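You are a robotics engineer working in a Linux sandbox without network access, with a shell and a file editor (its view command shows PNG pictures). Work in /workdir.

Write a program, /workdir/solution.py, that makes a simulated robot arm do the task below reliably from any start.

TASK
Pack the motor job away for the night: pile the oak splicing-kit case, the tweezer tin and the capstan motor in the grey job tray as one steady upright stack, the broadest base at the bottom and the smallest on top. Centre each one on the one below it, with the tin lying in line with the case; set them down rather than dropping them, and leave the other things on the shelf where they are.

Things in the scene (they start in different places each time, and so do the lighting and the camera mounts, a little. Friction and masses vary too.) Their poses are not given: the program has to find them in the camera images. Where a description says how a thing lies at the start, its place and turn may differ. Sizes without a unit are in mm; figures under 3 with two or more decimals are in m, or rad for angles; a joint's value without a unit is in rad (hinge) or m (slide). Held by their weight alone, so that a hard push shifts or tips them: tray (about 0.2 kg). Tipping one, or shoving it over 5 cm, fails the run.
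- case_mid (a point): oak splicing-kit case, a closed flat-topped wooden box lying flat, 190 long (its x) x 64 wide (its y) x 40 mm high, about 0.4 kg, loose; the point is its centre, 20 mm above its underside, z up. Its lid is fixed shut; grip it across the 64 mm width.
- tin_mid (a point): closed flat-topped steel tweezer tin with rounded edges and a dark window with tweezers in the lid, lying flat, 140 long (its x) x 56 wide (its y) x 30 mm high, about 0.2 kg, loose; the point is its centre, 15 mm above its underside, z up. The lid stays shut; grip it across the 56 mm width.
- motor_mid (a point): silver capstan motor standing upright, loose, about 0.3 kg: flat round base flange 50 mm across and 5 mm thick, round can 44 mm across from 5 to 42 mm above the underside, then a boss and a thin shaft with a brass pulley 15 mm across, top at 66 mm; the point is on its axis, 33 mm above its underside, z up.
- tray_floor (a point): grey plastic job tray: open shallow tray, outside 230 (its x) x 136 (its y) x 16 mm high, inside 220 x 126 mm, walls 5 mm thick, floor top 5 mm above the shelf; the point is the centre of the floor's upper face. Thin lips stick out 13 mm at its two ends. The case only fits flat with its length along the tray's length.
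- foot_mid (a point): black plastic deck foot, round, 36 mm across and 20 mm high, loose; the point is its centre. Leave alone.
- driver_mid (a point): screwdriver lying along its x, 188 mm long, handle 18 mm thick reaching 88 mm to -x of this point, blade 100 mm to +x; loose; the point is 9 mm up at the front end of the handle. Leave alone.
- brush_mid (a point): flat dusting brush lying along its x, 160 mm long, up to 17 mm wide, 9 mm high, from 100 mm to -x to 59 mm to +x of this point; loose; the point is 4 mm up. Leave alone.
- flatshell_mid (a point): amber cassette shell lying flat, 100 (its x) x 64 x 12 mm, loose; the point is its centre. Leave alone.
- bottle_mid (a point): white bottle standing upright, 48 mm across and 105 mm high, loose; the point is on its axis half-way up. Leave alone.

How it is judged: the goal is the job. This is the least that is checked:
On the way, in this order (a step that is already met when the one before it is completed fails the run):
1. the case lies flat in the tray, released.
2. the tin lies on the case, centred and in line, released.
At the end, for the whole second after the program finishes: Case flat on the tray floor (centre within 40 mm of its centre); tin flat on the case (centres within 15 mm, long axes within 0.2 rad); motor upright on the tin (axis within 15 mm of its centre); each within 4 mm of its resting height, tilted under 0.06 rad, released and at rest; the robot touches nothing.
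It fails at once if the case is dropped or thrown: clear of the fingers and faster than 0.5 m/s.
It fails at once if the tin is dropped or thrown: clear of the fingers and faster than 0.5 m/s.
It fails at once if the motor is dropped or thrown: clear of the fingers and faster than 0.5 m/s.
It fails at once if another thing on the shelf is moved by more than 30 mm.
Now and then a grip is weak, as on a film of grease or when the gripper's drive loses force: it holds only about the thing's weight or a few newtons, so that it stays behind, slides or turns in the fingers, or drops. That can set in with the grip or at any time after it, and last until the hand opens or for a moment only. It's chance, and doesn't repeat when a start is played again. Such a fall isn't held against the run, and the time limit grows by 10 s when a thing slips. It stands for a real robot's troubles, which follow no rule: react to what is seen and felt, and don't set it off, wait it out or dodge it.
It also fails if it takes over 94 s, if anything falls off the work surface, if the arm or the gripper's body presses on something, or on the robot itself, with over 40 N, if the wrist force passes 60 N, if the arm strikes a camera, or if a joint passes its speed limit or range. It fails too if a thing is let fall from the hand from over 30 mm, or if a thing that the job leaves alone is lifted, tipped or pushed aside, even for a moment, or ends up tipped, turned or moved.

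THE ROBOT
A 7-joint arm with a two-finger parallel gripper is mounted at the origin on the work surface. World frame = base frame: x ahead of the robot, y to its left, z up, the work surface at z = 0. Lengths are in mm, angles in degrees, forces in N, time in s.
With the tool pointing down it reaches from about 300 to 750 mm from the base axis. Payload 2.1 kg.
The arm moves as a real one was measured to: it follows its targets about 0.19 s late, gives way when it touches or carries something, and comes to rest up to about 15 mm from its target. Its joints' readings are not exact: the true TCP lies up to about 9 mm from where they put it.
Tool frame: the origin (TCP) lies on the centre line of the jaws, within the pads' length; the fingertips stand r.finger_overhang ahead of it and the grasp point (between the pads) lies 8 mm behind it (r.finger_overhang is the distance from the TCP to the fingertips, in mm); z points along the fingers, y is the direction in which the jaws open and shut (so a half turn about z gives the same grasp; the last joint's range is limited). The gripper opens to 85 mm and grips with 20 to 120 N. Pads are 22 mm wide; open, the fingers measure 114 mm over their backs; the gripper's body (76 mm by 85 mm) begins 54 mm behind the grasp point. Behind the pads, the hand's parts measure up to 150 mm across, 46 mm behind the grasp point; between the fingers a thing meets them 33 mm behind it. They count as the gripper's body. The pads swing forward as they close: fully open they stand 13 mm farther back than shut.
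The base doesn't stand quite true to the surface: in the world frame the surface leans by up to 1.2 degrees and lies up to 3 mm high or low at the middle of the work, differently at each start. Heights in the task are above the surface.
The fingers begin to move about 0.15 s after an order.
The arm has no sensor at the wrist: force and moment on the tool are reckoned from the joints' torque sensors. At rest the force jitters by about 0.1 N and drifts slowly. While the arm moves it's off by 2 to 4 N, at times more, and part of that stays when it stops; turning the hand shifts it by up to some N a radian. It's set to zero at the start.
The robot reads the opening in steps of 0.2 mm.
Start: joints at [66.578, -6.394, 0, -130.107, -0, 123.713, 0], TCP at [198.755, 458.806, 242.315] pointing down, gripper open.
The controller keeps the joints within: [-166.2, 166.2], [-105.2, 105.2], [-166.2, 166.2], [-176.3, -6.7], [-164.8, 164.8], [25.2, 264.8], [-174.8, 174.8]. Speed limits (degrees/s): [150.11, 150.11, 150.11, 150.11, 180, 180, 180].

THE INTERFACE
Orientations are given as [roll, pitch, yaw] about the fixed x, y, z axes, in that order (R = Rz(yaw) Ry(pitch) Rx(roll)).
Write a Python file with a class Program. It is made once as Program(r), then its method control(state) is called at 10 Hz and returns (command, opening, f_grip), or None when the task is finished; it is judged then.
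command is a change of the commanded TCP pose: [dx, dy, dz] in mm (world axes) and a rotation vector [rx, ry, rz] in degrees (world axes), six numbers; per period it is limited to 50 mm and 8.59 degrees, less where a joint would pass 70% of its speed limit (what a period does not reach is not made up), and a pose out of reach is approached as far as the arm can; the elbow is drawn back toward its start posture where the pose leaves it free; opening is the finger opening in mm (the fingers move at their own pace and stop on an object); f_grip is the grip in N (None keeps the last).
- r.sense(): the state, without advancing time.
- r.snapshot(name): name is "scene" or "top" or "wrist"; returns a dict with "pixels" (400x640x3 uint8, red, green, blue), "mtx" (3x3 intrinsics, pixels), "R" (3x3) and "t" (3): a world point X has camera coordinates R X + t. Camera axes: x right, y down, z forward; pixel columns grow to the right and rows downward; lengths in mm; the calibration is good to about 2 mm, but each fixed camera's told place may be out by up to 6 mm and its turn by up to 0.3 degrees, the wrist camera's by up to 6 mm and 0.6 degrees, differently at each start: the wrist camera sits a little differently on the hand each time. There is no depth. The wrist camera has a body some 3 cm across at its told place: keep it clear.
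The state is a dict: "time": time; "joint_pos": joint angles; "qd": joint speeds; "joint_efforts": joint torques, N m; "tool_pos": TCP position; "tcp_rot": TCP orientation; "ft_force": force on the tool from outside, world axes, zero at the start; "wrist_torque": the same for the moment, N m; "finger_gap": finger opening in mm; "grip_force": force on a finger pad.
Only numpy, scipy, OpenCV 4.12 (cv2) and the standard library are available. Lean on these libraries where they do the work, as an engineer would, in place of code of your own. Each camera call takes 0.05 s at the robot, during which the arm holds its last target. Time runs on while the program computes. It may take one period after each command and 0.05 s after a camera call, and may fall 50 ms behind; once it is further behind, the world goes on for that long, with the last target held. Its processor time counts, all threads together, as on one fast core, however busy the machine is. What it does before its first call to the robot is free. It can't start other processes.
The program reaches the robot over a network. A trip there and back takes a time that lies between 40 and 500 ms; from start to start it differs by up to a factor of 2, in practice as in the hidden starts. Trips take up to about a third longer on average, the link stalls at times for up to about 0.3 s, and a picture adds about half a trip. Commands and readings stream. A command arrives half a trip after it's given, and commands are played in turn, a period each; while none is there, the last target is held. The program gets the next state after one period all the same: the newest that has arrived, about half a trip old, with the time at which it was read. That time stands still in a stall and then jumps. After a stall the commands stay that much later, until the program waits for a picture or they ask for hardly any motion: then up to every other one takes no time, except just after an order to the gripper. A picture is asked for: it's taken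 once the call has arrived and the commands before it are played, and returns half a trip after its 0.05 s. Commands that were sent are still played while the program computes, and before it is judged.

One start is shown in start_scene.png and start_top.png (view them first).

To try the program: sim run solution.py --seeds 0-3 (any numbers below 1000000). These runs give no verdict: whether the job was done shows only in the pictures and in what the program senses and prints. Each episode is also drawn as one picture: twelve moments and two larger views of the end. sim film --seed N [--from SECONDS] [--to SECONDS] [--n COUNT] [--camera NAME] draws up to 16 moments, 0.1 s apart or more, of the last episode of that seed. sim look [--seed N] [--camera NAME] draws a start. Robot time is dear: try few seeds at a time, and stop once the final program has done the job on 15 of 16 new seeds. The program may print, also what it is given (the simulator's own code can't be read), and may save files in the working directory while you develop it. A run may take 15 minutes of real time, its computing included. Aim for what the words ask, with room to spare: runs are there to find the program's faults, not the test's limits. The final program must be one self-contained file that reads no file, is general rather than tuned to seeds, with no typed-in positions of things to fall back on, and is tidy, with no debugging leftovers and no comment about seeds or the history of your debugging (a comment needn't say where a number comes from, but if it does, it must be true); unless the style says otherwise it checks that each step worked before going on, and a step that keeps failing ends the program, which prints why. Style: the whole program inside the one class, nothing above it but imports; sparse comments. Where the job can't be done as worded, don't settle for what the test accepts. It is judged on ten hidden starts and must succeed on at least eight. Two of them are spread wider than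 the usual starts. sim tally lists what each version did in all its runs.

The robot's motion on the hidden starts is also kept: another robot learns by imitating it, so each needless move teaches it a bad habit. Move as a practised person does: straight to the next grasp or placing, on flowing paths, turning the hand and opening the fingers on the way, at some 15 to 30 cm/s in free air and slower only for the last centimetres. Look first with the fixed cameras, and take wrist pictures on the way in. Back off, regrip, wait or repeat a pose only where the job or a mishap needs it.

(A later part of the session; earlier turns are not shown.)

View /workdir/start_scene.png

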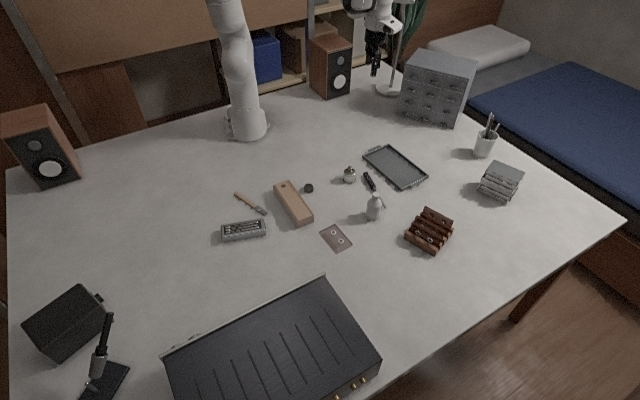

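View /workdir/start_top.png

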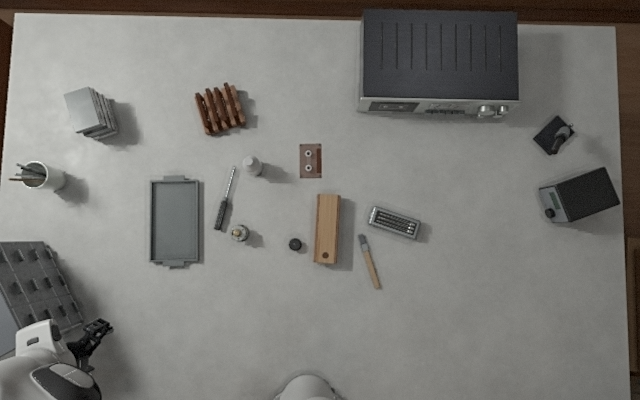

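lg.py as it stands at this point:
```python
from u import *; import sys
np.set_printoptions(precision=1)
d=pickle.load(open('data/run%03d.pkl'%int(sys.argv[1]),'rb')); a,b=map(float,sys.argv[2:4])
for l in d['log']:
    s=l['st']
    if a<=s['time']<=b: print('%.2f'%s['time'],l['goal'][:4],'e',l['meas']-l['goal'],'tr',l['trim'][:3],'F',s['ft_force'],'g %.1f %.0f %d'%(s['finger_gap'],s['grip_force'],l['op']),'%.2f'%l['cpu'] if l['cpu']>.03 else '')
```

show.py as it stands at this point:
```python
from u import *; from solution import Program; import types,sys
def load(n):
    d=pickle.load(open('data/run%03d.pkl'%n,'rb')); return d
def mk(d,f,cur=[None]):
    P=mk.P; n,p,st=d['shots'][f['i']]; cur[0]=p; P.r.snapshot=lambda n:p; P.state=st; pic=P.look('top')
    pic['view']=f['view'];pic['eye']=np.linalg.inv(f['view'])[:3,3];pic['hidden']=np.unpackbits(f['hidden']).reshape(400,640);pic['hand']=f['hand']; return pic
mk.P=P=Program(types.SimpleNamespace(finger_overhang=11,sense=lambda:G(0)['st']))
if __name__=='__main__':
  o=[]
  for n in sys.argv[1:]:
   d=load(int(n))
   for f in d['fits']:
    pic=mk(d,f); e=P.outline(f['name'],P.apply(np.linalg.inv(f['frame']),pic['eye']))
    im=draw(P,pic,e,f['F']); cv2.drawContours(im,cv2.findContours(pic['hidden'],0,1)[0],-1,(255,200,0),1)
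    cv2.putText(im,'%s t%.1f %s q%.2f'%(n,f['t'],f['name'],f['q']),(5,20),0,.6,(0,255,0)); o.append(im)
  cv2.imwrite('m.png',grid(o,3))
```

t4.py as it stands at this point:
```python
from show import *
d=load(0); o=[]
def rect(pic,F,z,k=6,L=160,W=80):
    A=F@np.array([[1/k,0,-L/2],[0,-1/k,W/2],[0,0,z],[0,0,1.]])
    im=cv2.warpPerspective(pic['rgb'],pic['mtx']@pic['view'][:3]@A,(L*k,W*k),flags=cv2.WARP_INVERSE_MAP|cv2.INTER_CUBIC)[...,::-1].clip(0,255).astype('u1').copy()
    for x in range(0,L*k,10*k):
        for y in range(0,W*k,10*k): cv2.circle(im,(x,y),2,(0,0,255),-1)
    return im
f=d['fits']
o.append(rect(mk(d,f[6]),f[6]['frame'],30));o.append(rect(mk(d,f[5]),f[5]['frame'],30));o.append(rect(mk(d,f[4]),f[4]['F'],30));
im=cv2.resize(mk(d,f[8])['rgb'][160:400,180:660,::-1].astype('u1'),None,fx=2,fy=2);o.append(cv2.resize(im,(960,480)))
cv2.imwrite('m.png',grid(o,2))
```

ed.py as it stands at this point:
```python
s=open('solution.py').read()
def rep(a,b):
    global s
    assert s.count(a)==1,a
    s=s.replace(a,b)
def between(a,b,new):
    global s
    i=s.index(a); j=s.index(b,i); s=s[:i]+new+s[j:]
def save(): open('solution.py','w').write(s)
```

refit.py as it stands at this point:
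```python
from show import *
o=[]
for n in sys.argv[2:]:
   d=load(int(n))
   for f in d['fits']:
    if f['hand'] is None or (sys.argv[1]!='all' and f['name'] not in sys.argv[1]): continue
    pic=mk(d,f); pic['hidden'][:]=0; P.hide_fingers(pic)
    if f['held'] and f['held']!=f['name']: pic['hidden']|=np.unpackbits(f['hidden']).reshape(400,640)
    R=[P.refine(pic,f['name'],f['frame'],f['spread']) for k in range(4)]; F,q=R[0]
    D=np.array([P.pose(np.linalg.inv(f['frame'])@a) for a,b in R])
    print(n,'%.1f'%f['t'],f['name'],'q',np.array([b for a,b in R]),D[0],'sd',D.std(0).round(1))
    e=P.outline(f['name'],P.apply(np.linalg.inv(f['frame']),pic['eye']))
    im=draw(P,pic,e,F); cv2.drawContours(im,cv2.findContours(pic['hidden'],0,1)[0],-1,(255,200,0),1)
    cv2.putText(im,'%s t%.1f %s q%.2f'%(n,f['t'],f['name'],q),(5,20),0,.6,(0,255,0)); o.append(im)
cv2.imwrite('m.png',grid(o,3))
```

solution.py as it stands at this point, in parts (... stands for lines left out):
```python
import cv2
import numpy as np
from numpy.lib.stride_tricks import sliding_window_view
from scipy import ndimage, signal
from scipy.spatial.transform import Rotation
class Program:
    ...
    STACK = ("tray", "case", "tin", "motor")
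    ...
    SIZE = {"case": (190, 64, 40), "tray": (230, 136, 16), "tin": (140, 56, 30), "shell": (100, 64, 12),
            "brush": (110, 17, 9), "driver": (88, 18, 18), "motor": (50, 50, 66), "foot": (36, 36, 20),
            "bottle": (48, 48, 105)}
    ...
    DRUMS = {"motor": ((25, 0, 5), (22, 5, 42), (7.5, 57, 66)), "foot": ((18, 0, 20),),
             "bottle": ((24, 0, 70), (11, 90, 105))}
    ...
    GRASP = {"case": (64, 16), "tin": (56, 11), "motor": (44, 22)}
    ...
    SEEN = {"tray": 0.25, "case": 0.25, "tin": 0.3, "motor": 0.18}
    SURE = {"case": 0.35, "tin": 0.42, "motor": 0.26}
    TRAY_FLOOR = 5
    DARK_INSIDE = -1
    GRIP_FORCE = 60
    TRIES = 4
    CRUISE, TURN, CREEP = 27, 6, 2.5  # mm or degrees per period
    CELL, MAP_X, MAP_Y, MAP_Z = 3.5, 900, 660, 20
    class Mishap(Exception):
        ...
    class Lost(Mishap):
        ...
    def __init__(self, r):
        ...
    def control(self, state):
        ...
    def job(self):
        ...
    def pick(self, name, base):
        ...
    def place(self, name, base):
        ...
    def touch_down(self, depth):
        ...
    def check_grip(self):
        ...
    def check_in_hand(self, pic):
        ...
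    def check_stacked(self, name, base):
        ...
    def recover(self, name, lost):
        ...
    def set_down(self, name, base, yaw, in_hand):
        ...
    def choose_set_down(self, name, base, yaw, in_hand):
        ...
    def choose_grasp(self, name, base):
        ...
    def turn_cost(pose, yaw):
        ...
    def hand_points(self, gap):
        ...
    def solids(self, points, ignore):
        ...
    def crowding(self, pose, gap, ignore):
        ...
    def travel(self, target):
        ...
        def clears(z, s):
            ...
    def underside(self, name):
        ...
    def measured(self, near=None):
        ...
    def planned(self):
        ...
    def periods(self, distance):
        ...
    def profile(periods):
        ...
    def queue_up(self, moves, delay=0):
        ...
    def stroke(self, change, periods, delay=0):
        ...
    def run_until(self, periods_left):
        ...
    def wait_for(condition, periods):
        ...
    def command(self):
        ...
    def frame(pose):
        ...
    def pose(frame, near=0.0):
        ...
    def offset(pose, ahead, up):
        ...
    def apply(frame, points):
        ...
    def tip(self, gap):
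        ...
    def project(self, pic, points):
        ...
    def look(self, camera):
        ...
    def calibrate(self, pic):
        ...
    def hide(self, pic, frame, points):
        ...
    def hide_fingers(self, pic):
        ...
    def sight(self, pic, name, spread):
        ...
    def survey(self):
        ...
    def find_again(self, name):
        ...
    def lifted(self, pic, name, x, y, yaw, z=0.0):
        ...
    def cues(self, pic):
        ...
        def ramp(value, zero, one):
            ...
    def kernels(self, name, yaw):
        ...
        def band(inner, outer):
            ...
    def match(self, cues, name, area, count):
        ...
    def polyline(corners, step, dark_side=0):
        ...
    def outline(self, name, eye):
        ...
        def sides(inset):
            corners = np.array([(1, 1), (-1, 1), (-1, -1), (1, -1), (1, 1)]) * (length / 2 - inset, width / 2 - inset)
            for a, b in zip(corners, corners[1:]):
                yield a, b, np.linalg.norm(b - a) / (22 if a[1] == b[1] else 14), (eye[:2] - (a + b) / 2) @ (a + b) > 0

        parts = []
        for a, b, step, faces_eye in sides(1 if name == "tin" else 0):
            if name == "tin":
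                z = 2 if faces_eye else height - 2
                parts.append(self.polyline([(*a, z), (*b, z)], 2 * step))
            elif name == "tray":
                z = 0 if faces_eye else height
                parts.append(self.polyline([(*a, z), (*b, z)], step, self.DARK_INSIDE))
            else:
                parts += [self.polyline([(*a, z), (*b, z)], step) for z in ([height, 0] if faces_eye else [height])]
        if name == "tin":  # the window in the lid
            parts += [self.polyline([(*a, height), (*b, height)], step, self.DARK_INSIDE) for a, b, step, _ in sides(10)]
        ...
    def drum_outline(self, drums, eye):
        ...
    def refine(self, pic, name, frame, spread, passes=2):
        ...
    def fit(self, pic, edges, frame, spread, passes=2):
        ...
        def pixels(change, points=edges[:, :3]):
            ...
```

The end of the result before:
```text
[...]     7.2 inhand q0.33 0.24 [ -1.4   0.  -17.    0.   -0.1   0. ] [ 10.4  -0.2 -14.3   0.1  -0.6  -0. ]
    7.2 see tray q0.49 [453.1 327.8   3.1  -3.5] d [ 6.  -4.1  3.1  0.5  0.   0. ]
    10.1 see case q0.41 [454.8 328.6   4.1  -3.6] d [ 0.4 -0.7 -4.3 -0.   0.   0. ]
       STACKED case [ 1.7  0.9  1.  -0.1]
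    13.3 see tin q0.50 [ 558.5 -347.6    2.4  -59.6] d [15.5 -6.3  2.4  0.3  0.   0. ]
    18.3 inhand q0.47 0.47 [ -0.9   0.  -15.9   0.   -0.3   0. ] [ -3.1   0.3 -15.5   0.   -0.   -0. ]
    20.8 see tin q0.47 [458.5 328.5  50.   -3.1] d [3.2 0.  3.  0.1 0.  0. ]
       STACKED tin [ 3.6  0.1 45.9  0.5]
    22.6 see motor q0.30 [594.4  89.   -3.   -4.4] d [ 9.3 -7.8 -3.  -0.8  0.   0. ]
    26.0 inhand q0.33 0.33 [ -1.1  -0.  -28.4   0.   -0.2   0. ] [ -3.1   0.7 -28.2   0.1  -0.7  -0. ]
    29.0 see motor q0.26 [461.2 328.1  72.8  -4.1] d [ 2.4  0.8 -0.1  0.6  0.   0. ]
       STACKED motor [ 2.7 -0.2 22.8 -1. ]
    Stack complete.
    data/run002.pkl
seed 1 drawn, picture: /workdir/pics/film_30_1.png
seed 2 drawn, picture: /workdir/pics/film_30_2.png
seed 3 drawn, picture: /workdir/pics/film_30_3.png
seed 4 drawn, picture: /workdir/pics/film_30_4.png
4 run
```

```bash
cd /workdir; python3 lg.py 1 4.8 11.5; python3 show.py 1 4
```

View /workdir/m.png

View /workdir/pics/film_30_3.png

```text
4.84 [ 572.5 -203.4   26.     8. ] e [-2.  -0.4 34.8 -0.2  0.3 -0. ] tr [ 8.1 -2.7 -1.3] F [ 0.  -0.6  0.5] g 85.1 0 85 
4.94 [ 572.5 -203.4   18.9    8. ] e [-1.5 -0.4 33.6 -0.2  0.2  0. ] tr [ 8.1 -2.5 -1.5] F [-0.7 -2.  -0.8] g 85.1 0 85 
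5.04 [ 572.5 -203.4   15.8    8. ] e [-1.  -0.1 26.6 -0.2  0.1  0. ] tr [ 8.1 -2.6 -1.7] F [ 0.8 -1.6 -0.7] g 85.1 0 85 
5.14 [ 572.5 -203.4   15.5    8. ] e [-0.8  0.4 15.9 -0.1  0.1  0. ] tr [ 8.  -2.9 -1.8] F [ 0.3 -1.2 -0.9] g 85.1 0 85 
5.24 [ 572.5 -203.4   15.5    8. ] e [-0.6  0.9  6.1 -0.1  0.2  0.1] tr [ 8.1 -3.2 -1.2] F [ 0.2 -0.2 -1.1] g 85.1 0 0 
5.34 [ 572.5 -203.4   15.5    8. ] e [-0.3  1.2 -0.6 -0.1  0.1  0.2] tr [ 8.  -3.6  0.1] F [ 0.1 -1.4 -1.5] g 85.1 0 0 
5.44 [ 572.5 -203.4   15.5    8. ] e [ 0.4  1.3 -3.3 -0.2  0.   0.3] tr [ 7.6 -3.9  1.4] F [ 0.5 -1.6 -1. ] g 85.1 0 0 
5.54 [ 572.5 -203.4   15.5    8. ] e [ 1.5  0.9 -3.1 -0.2 -0.1  0.4] tr [ 6.9 -3.9  1.8] F [ 0.5 -1.4 -1.3] g 72.9 0 0 
5.64 [ 572.5 -203.4   16.3    8. ] e [ 3.7  0.1 -1.8  0.  -0.4  0.3] tr [ 5.3 -3.6  1.1] F [ 0.9 -1.6 -4.1] g 63.1 70 0 
5.74 [ 572.5 -203.4   22.9    8. ] e [ 3.7 -0.5 -8.7  0.3 -0.3  0.3] tr [ 4.5 -3.2  1.2] F [ 1.1 -1.3 -4.8] g 63.1 70 0 
5.84 [ 572.5 -203.4   36.5    8. ] e [  3.2  -0.7 -23.2   0.5  -0.2   0.3] tr [ 4.1 -2.9  1.8] F [ 0.6 -0.7  1.3] g 63.1 71 0 
5.94 [ 572.2 -202.8   53.4    8. ] e [  3.6  -1.3 -39.9   0.6  -0.2   0.2] tr [ 3.7 -2.7  2.6] F [ 1.5 -1.  -2.4] g 63.1 71 0 
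6.04 [ 569.5 -198.2   67.1    7.9] e [  6.3  -6.3 -53.1   0.7  -0.1   0.1] tr [ 3.4 -2.5  3.6] F [ 0.4 -0.4 -6.2] g 63.1 70 0 
6.14 [ 563.1 -186.9   73.6    7.6] e [ 14.1 -18.9 -55.9   0.9  -0.2  -0.3] tr [ 2.5 -1.8  4.4] F [-0.  -0.6 -7.2] g 63.1 70 0 
6.24 [ 553.  -168.9   74.5    7.2] e [ 26.3 -37.5 -46.8   1.1  -0.4  -0.6] tr [ 0.8 -0.8  5. ] F [-0.3 -1.8 -6.1] g 63.1 70 0 
6.34 [ 540.5 -146.8   74.5    6.8] e [ 40.3 -57.5 -32.    1.4  -0.6  -0.6] tr [-1.4 -0.2  6.7] F [ 0.9 -2.5 -7.1] g 63.1 70 0 
6.44 [ 527.7 -124.2   74.5    6.3] e [ 51.1 -72.9 -18.1   1.5  -0.8  -0.4] tr [-2.2 -0.1  8.6] F [ 1.1 -2.4 -4.4] g 63.1 70 0 
6.54 [ 514.9 -101.6   74.5    5.8] e [ 55.8 -81.3 -10.1   1.6  -0.8  -0. ] tr [-2.1 -0.2  8.9] F [ 1.5 -3.3 -4.2] g 63.1 70 0 
6.64 [502.1 -78.9  74.5   5.3] e [ 54.4 -82.8  -7.5   1.7   0.1   0.6] tr [-1.8 -0.4  9. ] F [ 0.5 -2.7 -5.4] g 63.1 70 0 
6.74 [489.3 -56.3  74.5   4.7] e [ 51.4 -80.2  -6.9   1.8   1.    1. ] tr [-1.5 -0.5  9.2] F [-0.2 -2.7 -5.7] g 63.1 70 0 
6.84 [476.5 -33.7  74.5   4.2] e [ 50.1 -77.   -6.8   1.9   1.5   1. ] tr [-1.5 -0.7  9.6] F [-0.4 -1.1 -6.4] g 63.1 70 0 
6.94 [463.7 -11.1  74.5   3.7] e [ 49.5 -74.8  -6.7   2.    1.5   0.8] tr [-1.6 -0.8 10.1] F [ 0.2 -2.3 -5.6] g 63.1 70 0 
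7.04 [450.9  11.6  74.5   3.2] e [ 48.9 -73.7  -6.7   2.1   1.4   0.5] tr [-1.7 -0.9 10.7] F [ 0.5 -2.9 -6.3] g 63.1 70 0 
7.14 [438.1  34.2  74.5   2.7] e [ 48.  -73.6  -6.3   2.    1.3   0.3] tr [-1.8 -1.  11.1] F [ 0.4 -1.4 -6.1] g 63.1 70 0 
7.24 [425.3  56.8  74.5   2.2] e [ 46.8 -73.7  -5.6   2.    1.2   0.2] tr [-1.8 -1.  11.4] F [ 0.9 -2.6 -6.3] g 63.1 70 0 
7.34 [412.5  79.5  74.5   1.7] e [ 45.6 -73.8  -4.7   1.9   1.1   0.1] tr [-1.8 -1.  11.6] F [ 0.8 -2.4 -6.1] g 63.1 70 0 
7.44 [400.  101.5  74.5   1.2] e [ 44.2 -73.1  -3.5   1.9   1.1   0.1] tr [-1.7 -1.  11.5] F [-1.  -2.2 -6.5] g 63.1 70 0 
7.54 [389.8 119.5  74.5   0.9] e [ 40.7 -68.3  -2.5   1.7   1.    0. ] tr [-1.7 -1.1 11.5] F [ 0.8 -1.4 -5.7] g 63.1 70 0 
7.64 [383.4 130.8  74.5   0.6] e [ 33.4 -56.9  -1.7   1.5   1.   -0. ] tr [-1.6 -1.1 11.4] F [ 0.7 -1.8 -6. ] g 63.1 70 0 
7.74 [380.8 135.5  74.5   0.5] e [ 22.7 -39.5  -1.1   1.2   0.9  -0.1] tr [-1.4 -1.2 11.3] F [-0.4 -1.8 -6.7] g 63.1 70 0 
7.84 [381.8 136.2  74.2   0.5] e [  9.6 -21.1  -0.4   0.8   0.8  -0.2] tr [-3.   1.2 11.3] F [-0.4 -1.2 -6. ] g 63.1 70 0 0.13
8.07 [391.1 137.4  71.8   0.7] e [-14.8  -1.4   2.9   0.1   0.5  -0.4] tr [ 0.9 -1.6 10.9] F [-0.4 -1.2 -5.7] g 63.1 70 0 
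8.18 [405.3 139.1  66.6   0.9] e [-29.8  -3.2   8.3  -0.3   0.5  -0.4] tr [ 2.5 -1.6 10.6] F [ 0.  -2.2 -6.3] g 63.1 70 0 
8.28 [414.6 140.3  59.4   1.1] e [-38.2  -4.1  15.9  -0.6   0.2  -0.3] tr [ 3.  -1.2 10. ] F [ 0.  -1.6 -6.2] g 63.1 70 0 
8.38 [415.9 140.5  52.2   1.1] e [-36.   -4.3  24.   -0.7  -0.2  -0.2] tr [ 3.8 -0.6  8.6] F [-0.9 -1.9 -6.4] g 63.1 70 0 
8.47 [415.9 140.5  46.2   1.1] e [-27.5  -4.   30.   -0.7  -0.6  -0.1] tr [4.8 0.2 8.6] F [-1.7 -1.4 -5.5] g 63.1 70 0 
8.57 [415.9 140.5  42.1   1.1] e [-17.3  -3.2  30.8  -0.7  -0.9  -0. ] tr [6.2 0.7 8.6] F [ 1.3 -0.8 -5.5] g 63.1 70 0 
8.68 [415.9 140.5  39.3   1.1] e [-10.5  -2.5  26.   -0.6  -0.7  -0. ] tr [7.8 1.1 8.6] F [ 0.1 -1.4 -4.6] g 63.1 70 0 
8.78 [415.9 140.5  36.8   1.1] e [-7.5 -2.1 19.2 -0.6 -0.3 -0. ] tr [8.9 1.4 8.6] F [ 0.4 -1.2 -6.1] g 63.1 70 0 
8.88 [415.9 140.5  34.3   1.1] e [-6.2 -1.7 13.7 -0.6  0.3 -0.1] tr [9.5 1.5 8.6] F [-0.4 -1.6 -5.7] g 63.1 70 0 
8.97 [415.9 140.5  31.8   1.1] e [-4.5 -1.4 10.9 -0.5  0.5 -0.1] tr [9.4 1.5 8.6] F [ 1.1 -1.2 -5.8] g 63.1 70 0 
9.07 [415.9 140.5  29.3   1.1] e [-2.4 -1.1 10.4 -0.5  0.5 -0.1] tr [8.8 1.6 8.6] F [-0.2 -0.8 -5.7] g 63.1 70 0 
9.18 [415.9 140.5  26.8   1.1] e [-0.7 -1.  10.9 -0.4  0.3 -0.1] tr [8.  1.6 8.6] F [-0.4 -1.6 -5.3] g 63.1 70 0 
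9.28 [415.9 140.5  24.3   1.1] e [ 0.2 -0.9 11.6 -0.2  0.  -0. ] tr [7.4 1.7 8.6] F [-0.9 -2.  -5.1] g 63.1 70 0 
9.38 [415.9 140.5  21.8   1.1] e [ 0.5 -0.6 12.1 -0.1 -0.1 -0. ] tr [7.  1.7 8.6] F [-0.9 -1.5 -5.8] g 63.1 70 0 
9.47 [415.9 140.5  19.3   1.1] e [ 0.3 -0.3 12.4 -0.  -0.1 -0. ] tr [6.9 1.6 8.6] F [-0.4 -1.7 -5.2] g 63.1 70 0 
9.57 [415.9 140.5  16.8   1.1] e [-0.3 -0.2 12.4 -0.  -0.1 -0. ] tr [7.2 1.5 8.6] F [ 0.4 -1.6 -5.2] g 63.1 70 0 
9.68 [415.9 140.5  14.3   1.1] e [-1.  -0.2 12.4  0.   0.  -0. ] tr [7.6 1.5 8.6] F [ 0.3 -1.2 -5.3] g 63.1 70 0 
9.78 [415.9 140.5  11.8   1.1] e [-1.4 -0.4 12.4 -0.   0.1 -0. ] tr [8.1 1.6 8.6] F [ 0.2 -1.4 -5. ] g 63.1 70 0 
9.88 [415.9 140.5   9.3   1.1] e [-1.7 -0.6 12.5 -0.   0.1 -0. ] tr [8.5 1.8 8.6] F [ 0.2 -1.5 -5. ] g 63.1 70 0 
9.97 [415.9 140.5   6.8   1.1] e [-1.8 -0.9 12.5 -0.1  0.1 -0. ] tr [8.9 2.1 8.6] F [-0.1 -1.4 -4.7] g 63.1 70 0 
10.07 [415.9 140.5   4.3   1.1] e [-1.5 -0.9 13.  -0.1 -0.1  0. ] tr [9.  2.3 8.6] F [-5.  -2.2  7.3] g 63.1 72 0 
10.18 [415.9 140.5  12.4   1.1] e [-0.2 -0.5  5.  -0.  -0.3  0.1] tr [9.  2.3 8.6] F [-1.  -2.  -0.1] g 63.1 71 84 
10.28 [415.9 140.5  12.4   1.1] e [ 0.2 -0.3  5.  -0.  -0.4  0.1] tr [9.  2.3 8.6] F [-1.9 -2.9  1.8] g 63.1 71 84 
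10.38 [415.9 140.5  12.4   1.1] e [ 0.5 -0.2  5.1  0.  -0.4  0.1] tr [9.  2.3 8.6] F [-1.2 -2.5 -2.1] g 63.1 71 84 
10.47 [415.8 140.5  12.9   1.1] e [ 1.5  0.2  5.   0.  -0.5  0.1] tr [9.  2.3 8.6] F [-1.2 -2.4 -1.3] g 74.5 0 84 
10.57 [415.  140.5  16.8   1.1] e [ 4.4  1.   2.2  0.  -0.7  0.1] tr [9.  2.3 8.6] F [-0.8 -1.2 -1.2] g 83.8 0 84 
10.68 [413.  140.4  26.3   1.1] e [ 7.6  1.4 -6.8  0.1 -0.8  0.1] tr [9.  2.3 8.6] F [-0.4 -1.7 -1.9] g 84.0 0 84 
10.78 [409.8 140.4  41.5   1.1] e [ 11.2   1.5 -21.8   0.1  -0.9   0.1] tr [9.  2.3 8.6] F [-0.3 -1.8 -1.9] g 84.0 0 84 
10.88 [405.9 140.3  60.1   1.1] e [ 15.4   1.9 -40.    0.1  -0.9   0.1] tr [5.4 1.1 8.9] F [-0.2 -2.  -1.8] g 84.0 0 84 
10.97 [402.  140.2  78.8   1.1] e [ 21.    2.8 -55.5   0.1  -1.2   0.2] tr [ 2.8  0.3 10. ] F [-0.1 -1.1 -3.2] g 84.0 0 84 
11.07 [398.9 140.2  93.9   1.1] e [ 25.1   3.3 -62.4   0.2  -1.3   0.1] tr [ 0.6 -0.2 10.7] F [ 0.7 -1.2 -3.6] g 84.0 0 84 
11.18 [396.9 140.1 103.5   1.1] e [ 26.2   2.7 -57.5   0.3  -1.   -0.2] tr [-1.2 -0.3 11.1] F [ 0.7 -1.  -2.5] g 84.0 0 84 
11.28 [396.2 139.5 108.5   1.1] e [ 24.2   2.6 -42.8   0.2  -0.8  -0.5] tr [-4.1 -0.5 13.2] F [ 0.8 -1.2 -2.8] g 84.0 0 78 0.23
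```

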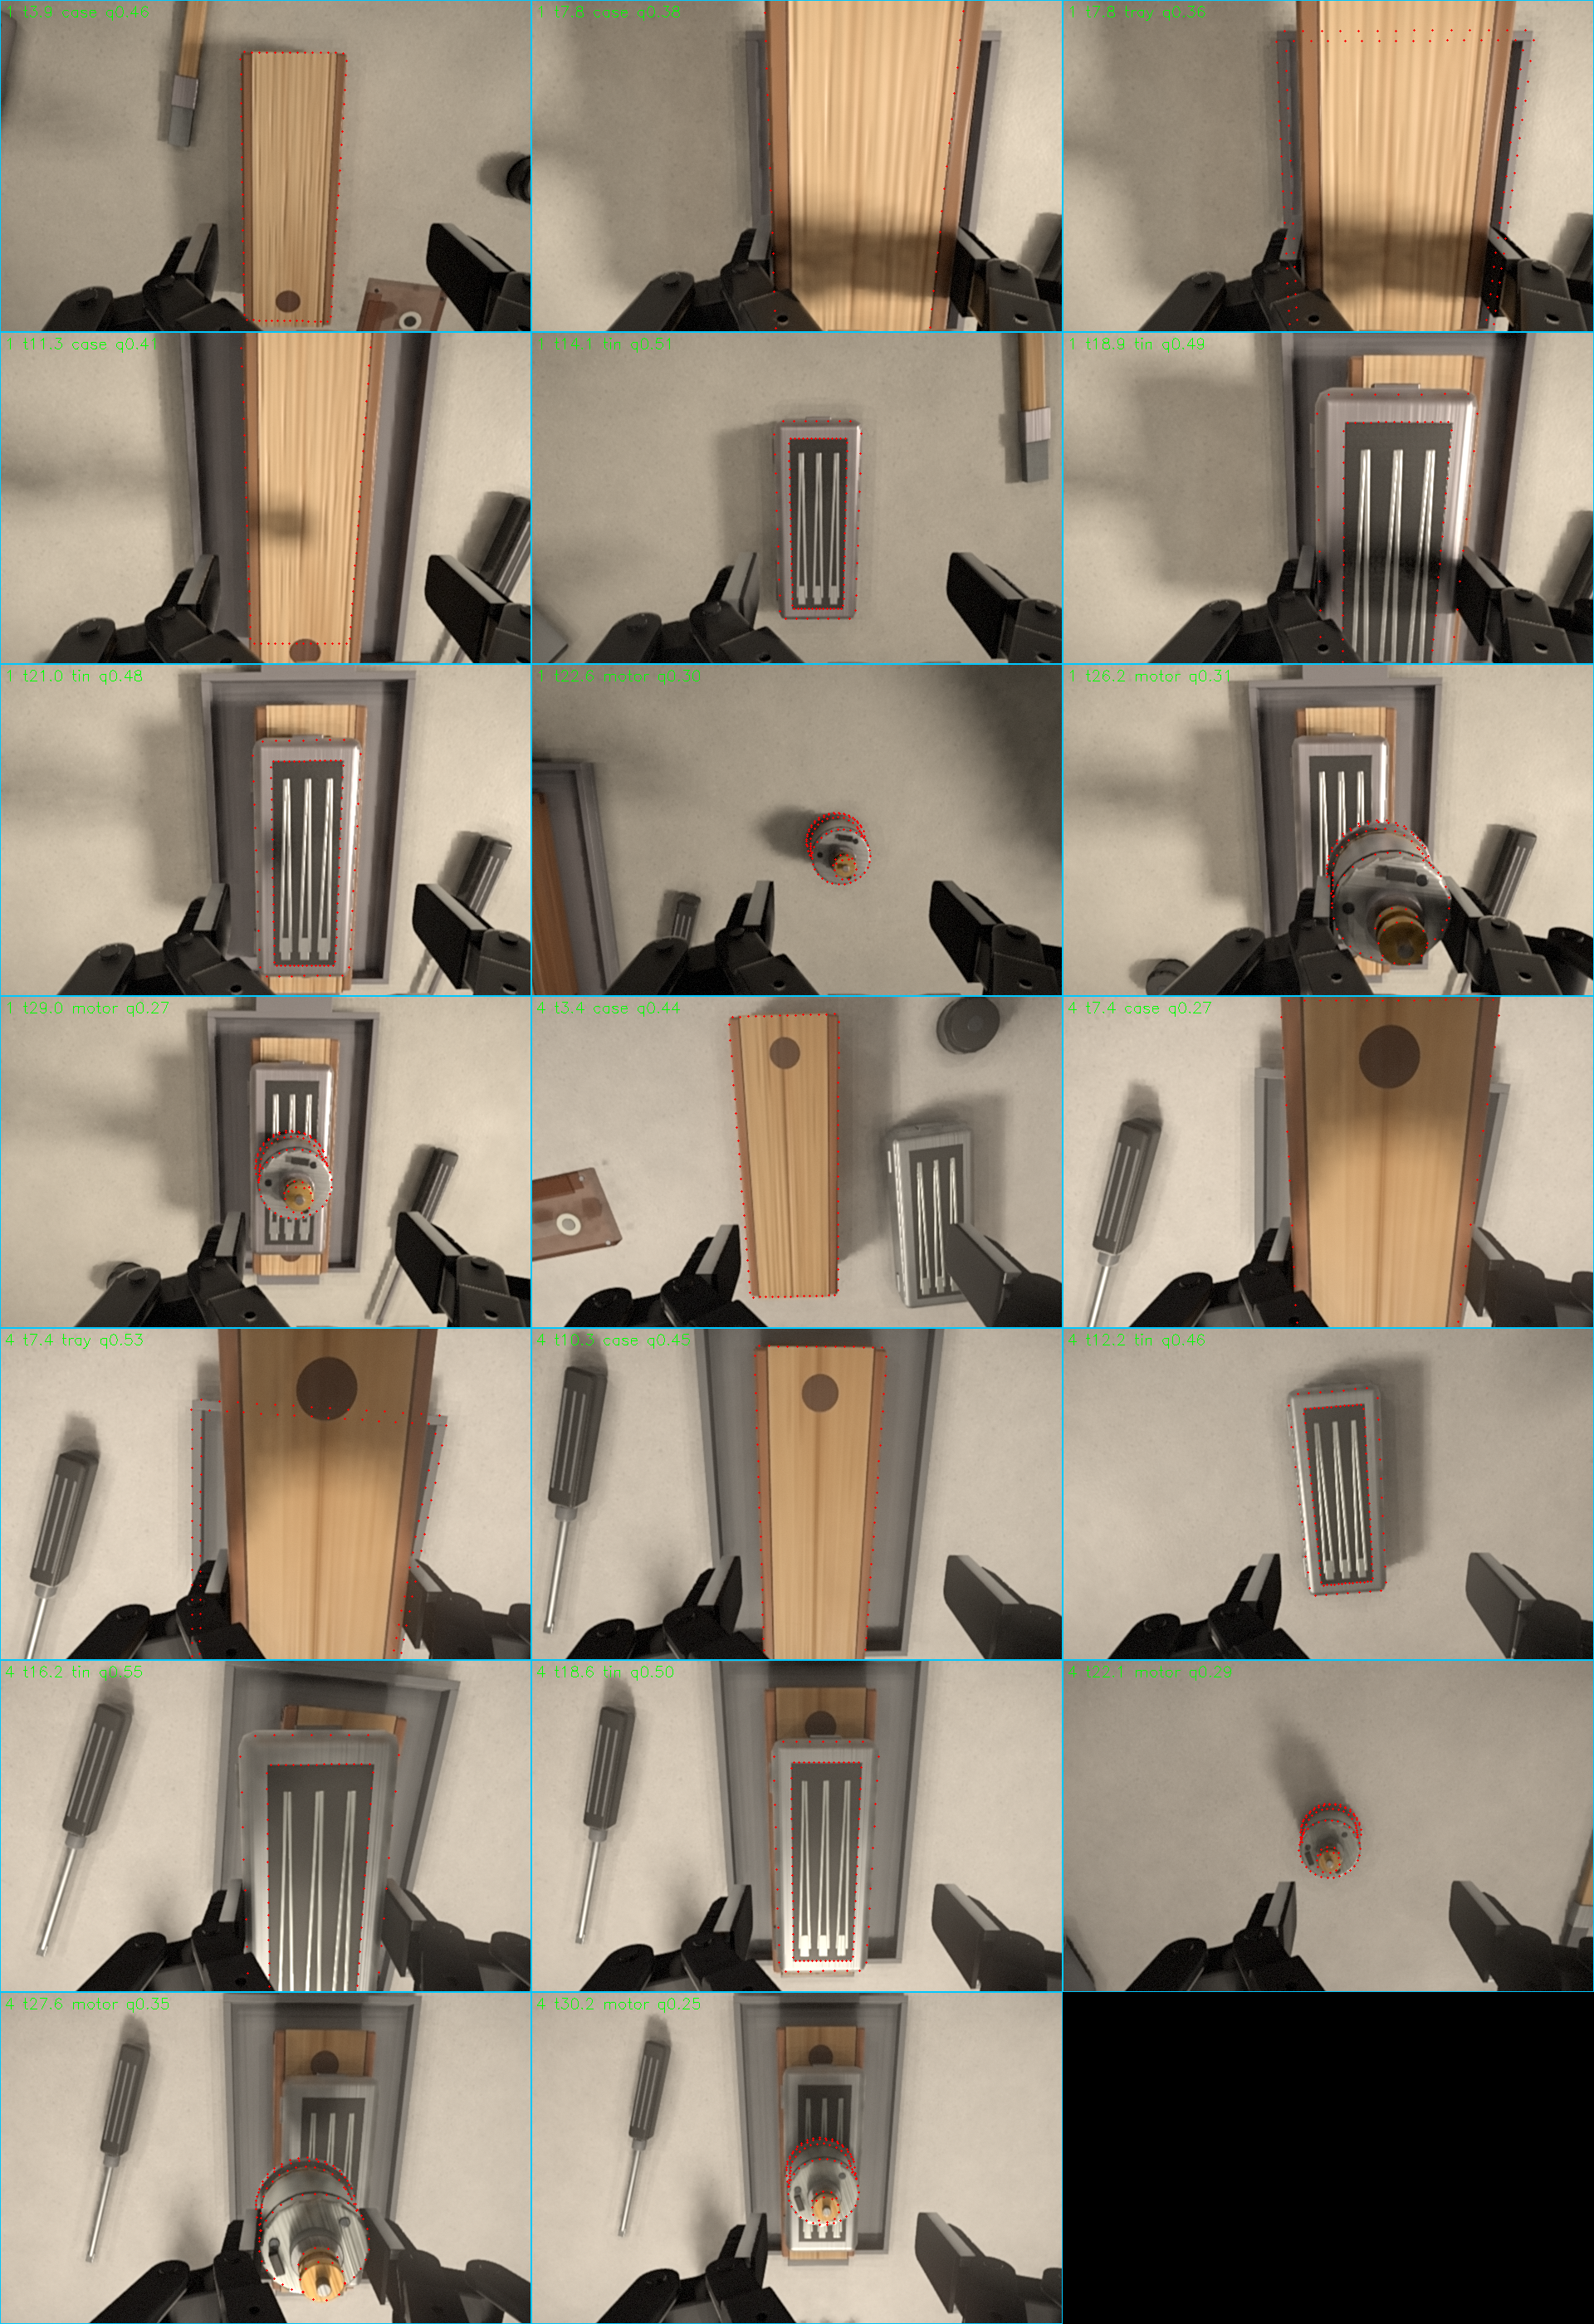

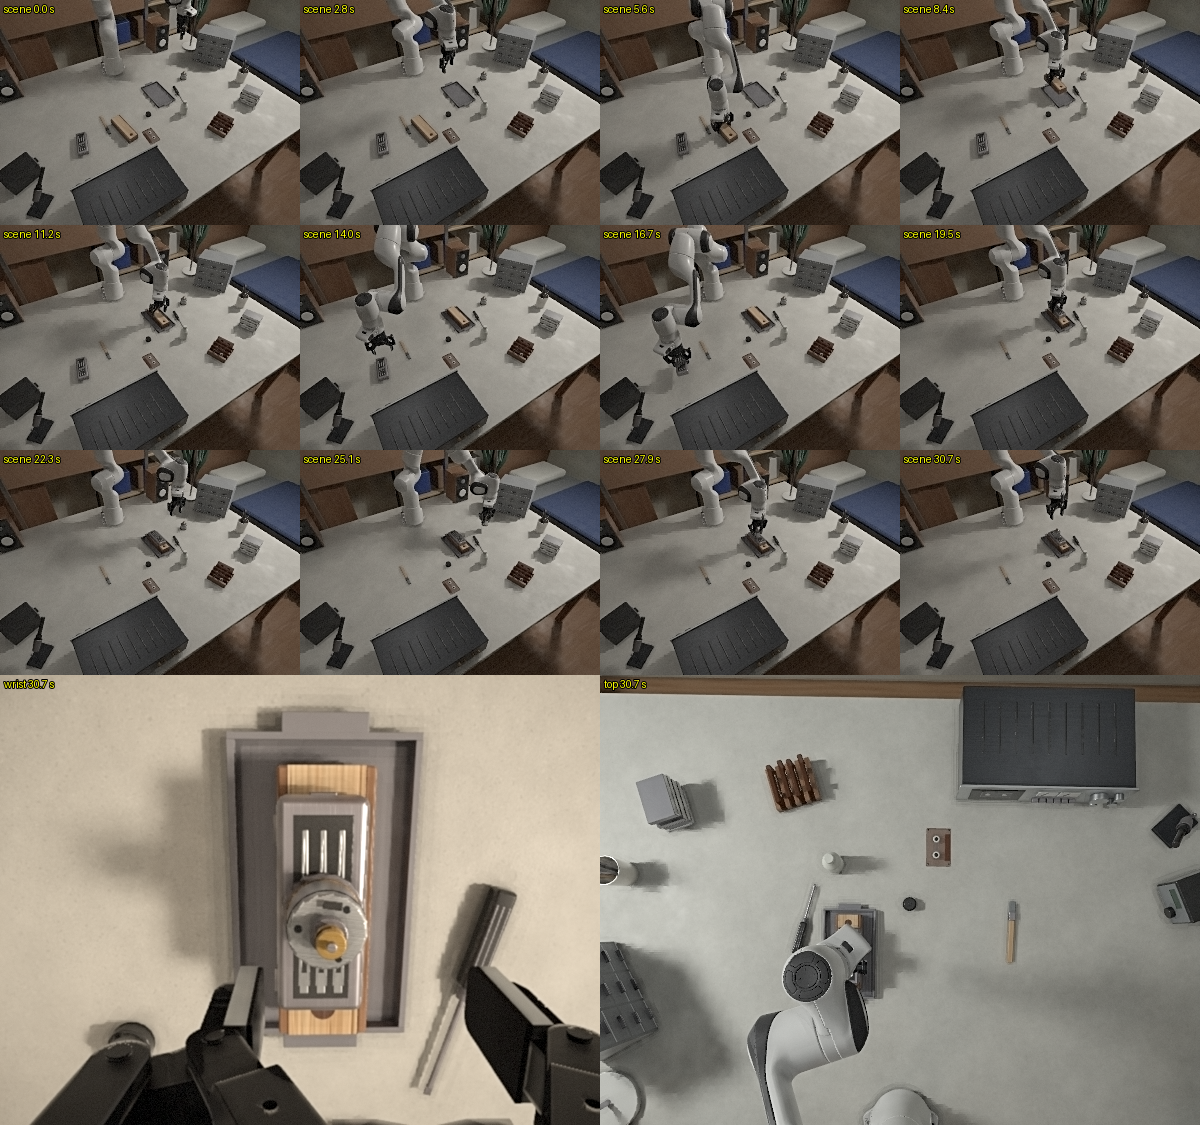

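```bash
cd /workdir; cat > t4.py <<'E'
from show import *
o=[]
def rect(pic,F,z,k=4.5,L=210,W=80):
    A=F@np.array([[1/k,0,-L/2],[0,-1/k,W/2],[0,0,z],[0,0,1.]])
    im=cv2.warpPerspective(pic['rgb'],pic['mtx']@pic['view'][:3]@A,(960,360),flags=cv2.WARP_INVERSE_MAP|cv2.INTER_CUBIC)[...,::-1].clip(0,255).astype('u1').copy()
    for x in np.arange(0,L*k,10*k):
        for y in np.arange(0,W*k,10*k): cv2.circle(im,(int(x),int(y)),1,(255,0,0),-1)
    return im
for n in (4,2):
    d=load(n);f=d['fits'][0];o.append(rect(mk(d,f),f['F'],40))
m=[]
for n in (1,2,3,4):
  d=load(n)
  for f in d['fits']:
    if f['name']=='motor' and f['t']>0:
        pic=mk(d,f); k=2 if f['held'] else 3; im=draw(P,pic,P.outline('motor',P.apply(np.linalg.inv(f['F']),pic['eye'])),f['F'],k=k)
        c=P.project(pic,P.apply(f['F'],[0,0,35]))*k; m.append(cv2.getRectSubPix(im,(480,440),tuple(c)))
cv2.imwrite('m.png',np.vstack([grid(o,2),grid(m,4)]))
E
python3 t4.py
```

View /workdir/m.png

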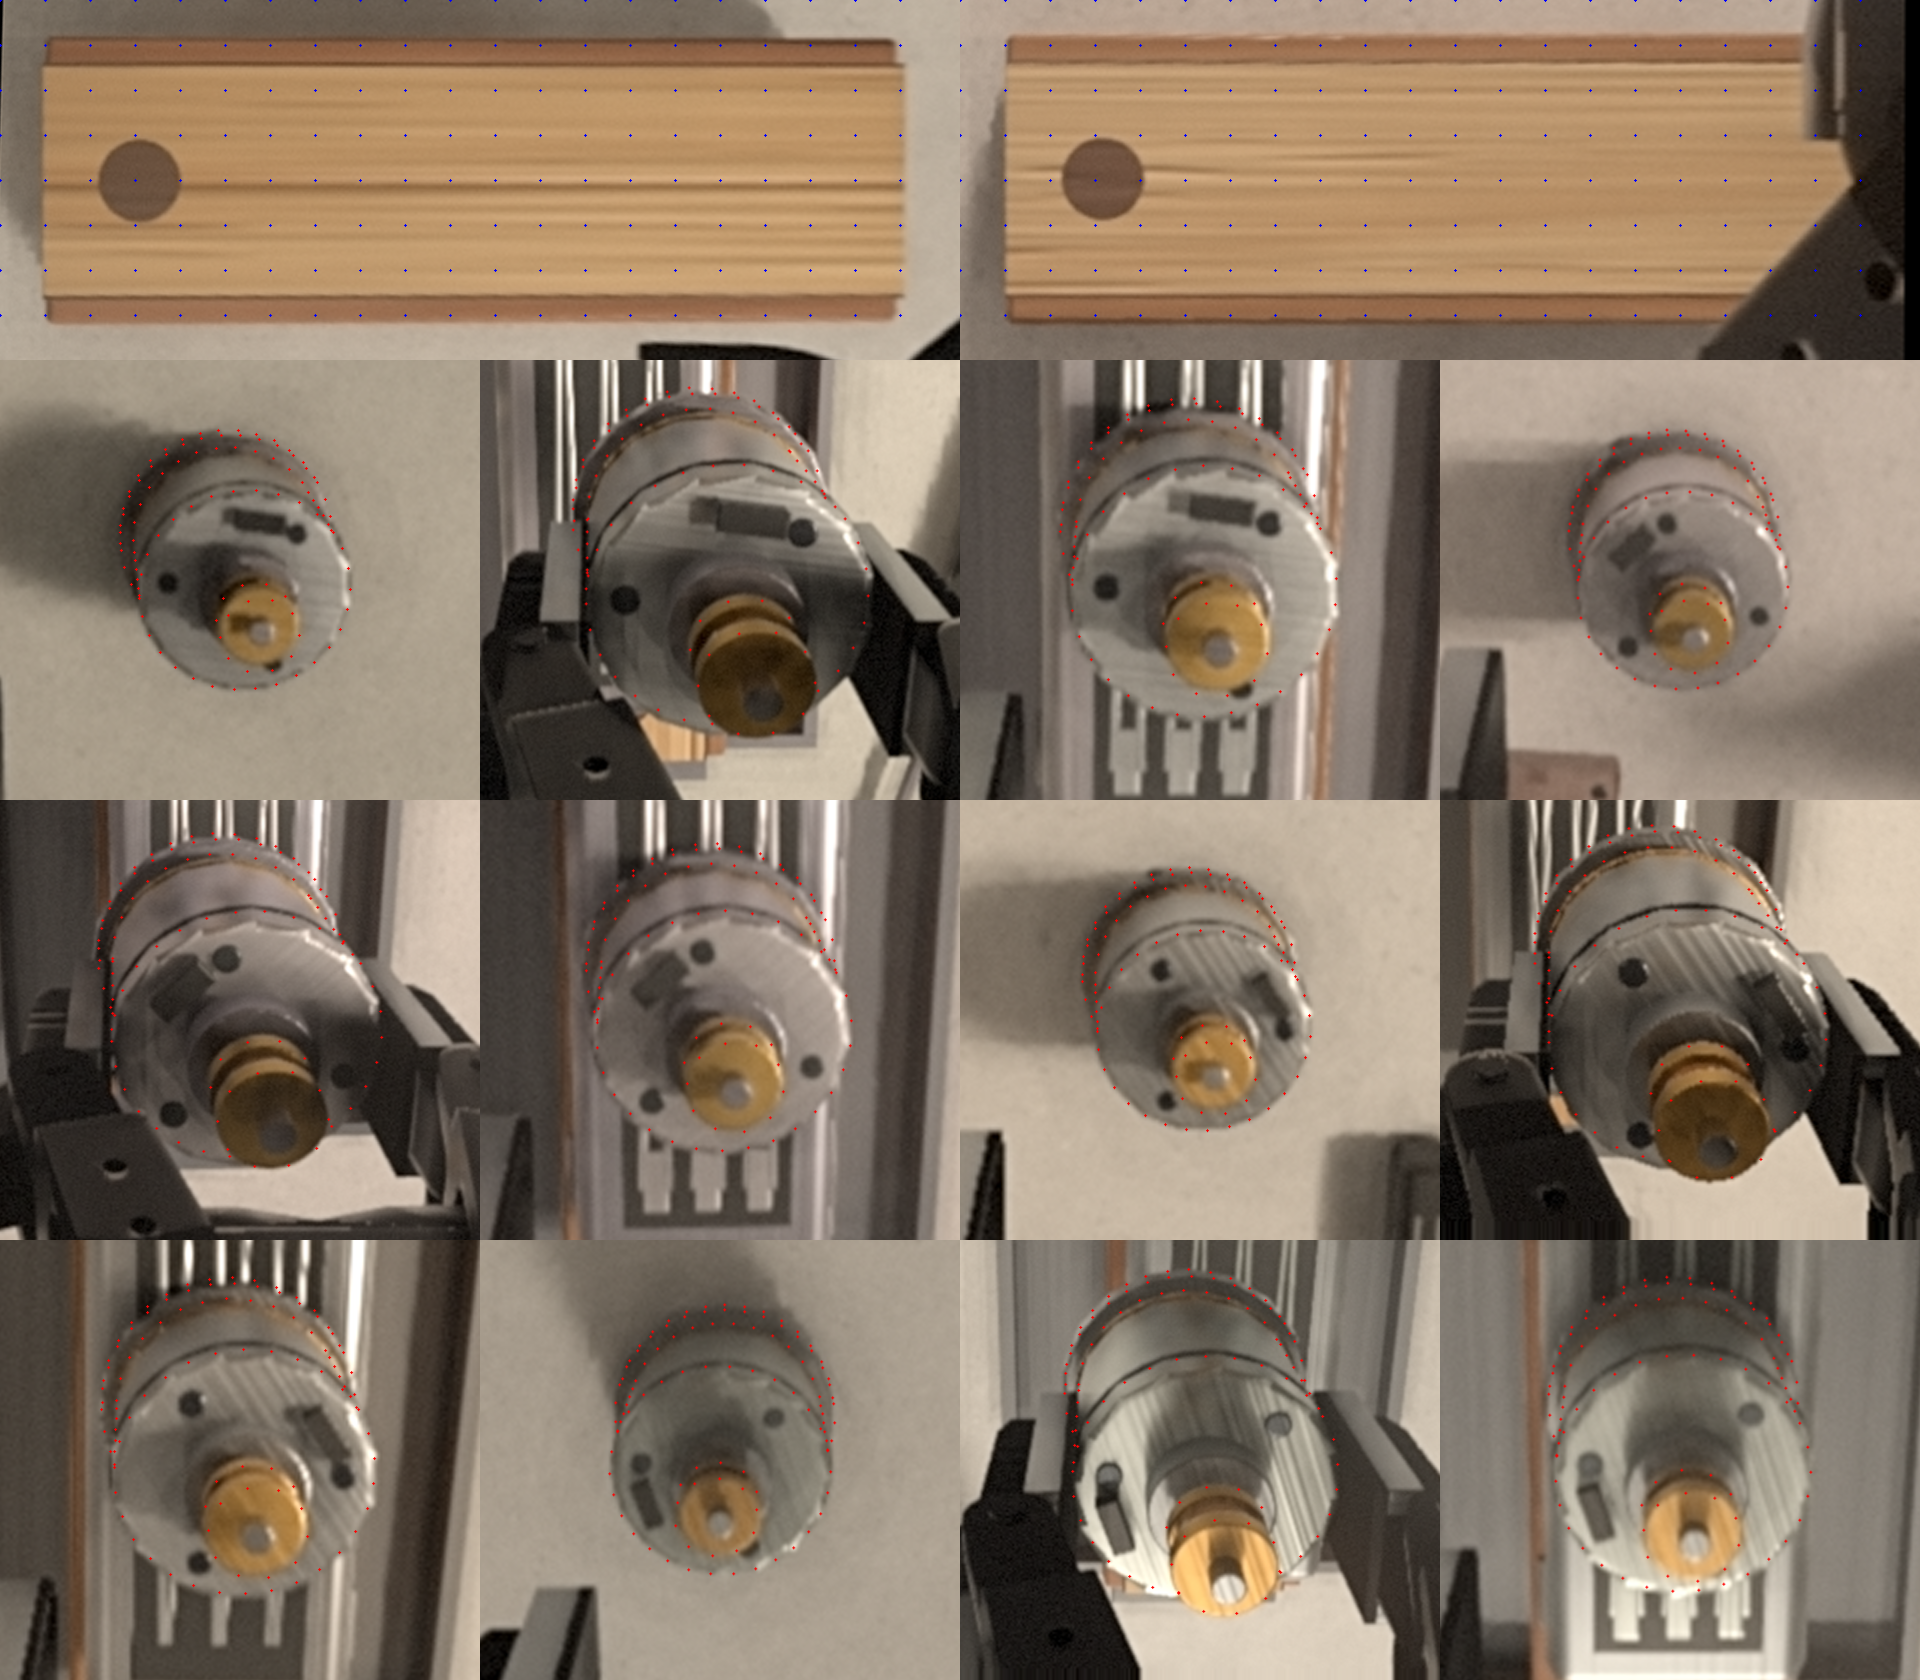

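```bash
cd /workdir; python3 - <<'E'
from ed import *
rep('''            else:
                parts += [self.polyline([(*a, z), (*b, z)], step) for z in ([height, 0] if faces_eye else [height])]
''','''            else:
                z = height - 2 * (a[1] == b[1])
                parts += [self.polyline([(*a, z), (*b, z)], step) for z in ([z, 0] if faces_eye else [z])]
        if name == "case":  # the pale lid between its rails
            parts += [self.polyline([(*a, height), (*b, height)], step, -self.DARK_INSIDE)
                      for a, b, step, _ in sides(6.3) if a[1] == b[1]]
''')
save()
E
cat > t5.py <<'E'
from show import *
D=[]
for n in range(5):
  d=load(n); tin=[f for f in d['fits'] if f['name']=='tin'][-1]
  for f in d['fits']:
    if f['name']=='motor' and f['hand'] is not None: D.append((mk(d,f),f,tin))
def ev(p):
    P.DRUMS={**P.DRUMS,'motor':((p[0],0,p[1]),(p[2],p[1],p[3]),(p[4],p[3]+5,p[5]),(p[6],p[7],p[8]))}
    R=[P.refine(pic,'motor',f['F'],(4,4,8,0,3*bool(f['held']))) for pic,f,t in D]
    return np.mean([q for F,q in R]),np.array([F[2,3]-f['F'][2,3] for (F,q),(pic,f,t) in zip(R,D)]),np.array([q for F,q in R])
p=[25,5,22,36,21.5,41.5,7.5,55,63]
print(ev(p))
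for it in range(2):
  for k,st in ((8,1),(7,1),(3,1),(4,.4),(5,.7),(0,.4),(1,1),(6,.2)):
    c=[p[k]+st*j for j in (-2,-1,0,1,2)]; r=[ev(p[:k]+[v]+p[k+1:]) for v in c]; j=np.argmax([a[0] for a in r]); p[k]=c[j]
  print(p,*r[j],sep='\n')
E
python3 t5.py; python3 refit.py case 0 1 2 3 4
```

```text
(np.float64(0.2878250155936853), array([-0.93, -0.48,  3.09,  1.89,  2.67,  2.16,  2.35,  1.94,  1.32,  1.26,  1.11,  2.48,  3.02,  0.94,  1.23]), array([0.29, 0.28, 0.31, 0.31, 0.29, 0.28, 0.28, 0.3 , 0.28, 0.29, 0.29, 0.25, 0.3 , 0.31, 0.25]))
[25.0, 5, 22, 37, 22.3, 40.8, 7.9, 55, 62]
0.30602917956213277
[ 0.8   2.47  1.29 -1.53  2.35 -1.22 -0.74  0.96  1.27 -0.13 -0.94 -0.67  1.52  2.13  0.66]
[0.31 0.33 0.32 0.32 0.33 0.28 0.3  0.32 0.29 0.32 0.33 0.28 0.28 0.34 0.25]
[25.4, 3, 22, 37, 22.7, 41.5, 8.3, 56, 63]
0.31262617442239216
[-2.59  1.27 -1.09 -3.51  2.07 -3.17 -3.4   1.15 -3.2  -2.92  0.99 -4.21 -2.31  1.48 -0.45]
[0.32 0.34 0.3  0.32 0.34 0.29 0.3  0.34 0.28 0.33 0.35 0.29 0.29 0.35 0.26]
0 2.7 case q [0.52 0.52 0.52 0.52] [-7.89  2.8   4.06 -0.56  0.    0.  ] sd [0.1 0.1 0.1 0.1 0.  0. ]
0 7.0 case q [0.52 0.39 0.39 0.52] [ 0.76  0.29 -2.15 -0.07  0.93  0.  ] sd [0.5 0.  0.1 0.  0.1 0. ]
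0 9.8 case q [0.52 0.52 0.52 0.52] [ 2.06 -2.05 -3.28  0.27  0.    0.  ] sd [0.1 0.  0.3 0.  0.  0. ]
1 3.9 case q [0.53 0.52 0.53 0.53] [-1.73 -5.91 -5.71 -0.43  0.    0.  ] sd [0.1 0.1 0.1 0.  0.  0. ]
1 7.8 case q [0.49 0.5  0.5  0.49] [ 0.07  0.41  1.46  0.01 -0.86 -0.  ] sd [0.2 0.  0.2 0.1 0.2 0. ]
1 11.3 case q [0.53 0.5  0.53 0.46] [ 3.79 -0.41  9.07  0.07  0.    0.  ] sd [2.4 0.1 0.3 0.  0.  0. ]
2 3.4 case q [0.51 0.51 0.51 0.51] [  2.02 -10.45   1.57   0.35   0.     0.  ] sd [0.1 0.  0.4 0.1 0.  0. ]
2 7.2 case q [0.34 0.34 0.34 0.34] [-0.58  0.25 -0.74  0.09  0.    0.  ] sd [0.1 0.  0.1 0.  0.1 0. ]
2 10.1 case q [0.49 0.49 0.49 0.49] [ 0.51 -0.15 -3.77  0.01  0.    0.  ] sd [0.1 0.  0.2 0.  0.  0. ]
3 3.5 case q [0.53 0.53 0.53 0.53] [ 4.84 -6.09 -5.75 -0.51  0.    0.  ] sd [0.2 0.1 0.2 0.1 0.  0. ]
3 6.9 case q [0.38 0.37 0.38 0.38] [-0.13 -0.04  0.63  0.38  0.61  0.  ] sd [0.1 0.  0.1 0.1 0.2 0. ]
3 10.0 case q [0.5 0.5 0.5 0.5] [-1.29 -0.3  -0.04  0.6   0.    0.  ] sd [0.1 0.  0.1 0.  0.  0. ]
4 3.4 case q [0.5 0.5 0.5 0.5] [-12.14 -12.68  -1.41   0.95   0.     0.  ] sd [0.2 0.  0.1 0.  0.  0. ]
4 7.4 case q [0.41 0.41 0.41 0.41] [-1.33  0.33  3.24  0.02 -1.92  0.  ] sd [0.1 0.1 0.3 0.  0.2 0. ]
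4 10.3 case q [0.54 0.54 0.54 0.54] [ 2.26 -0.11 -0.84  0.12  0.    0.  ] sd [0.  0.  0.1 0.  0.  0. ]
```

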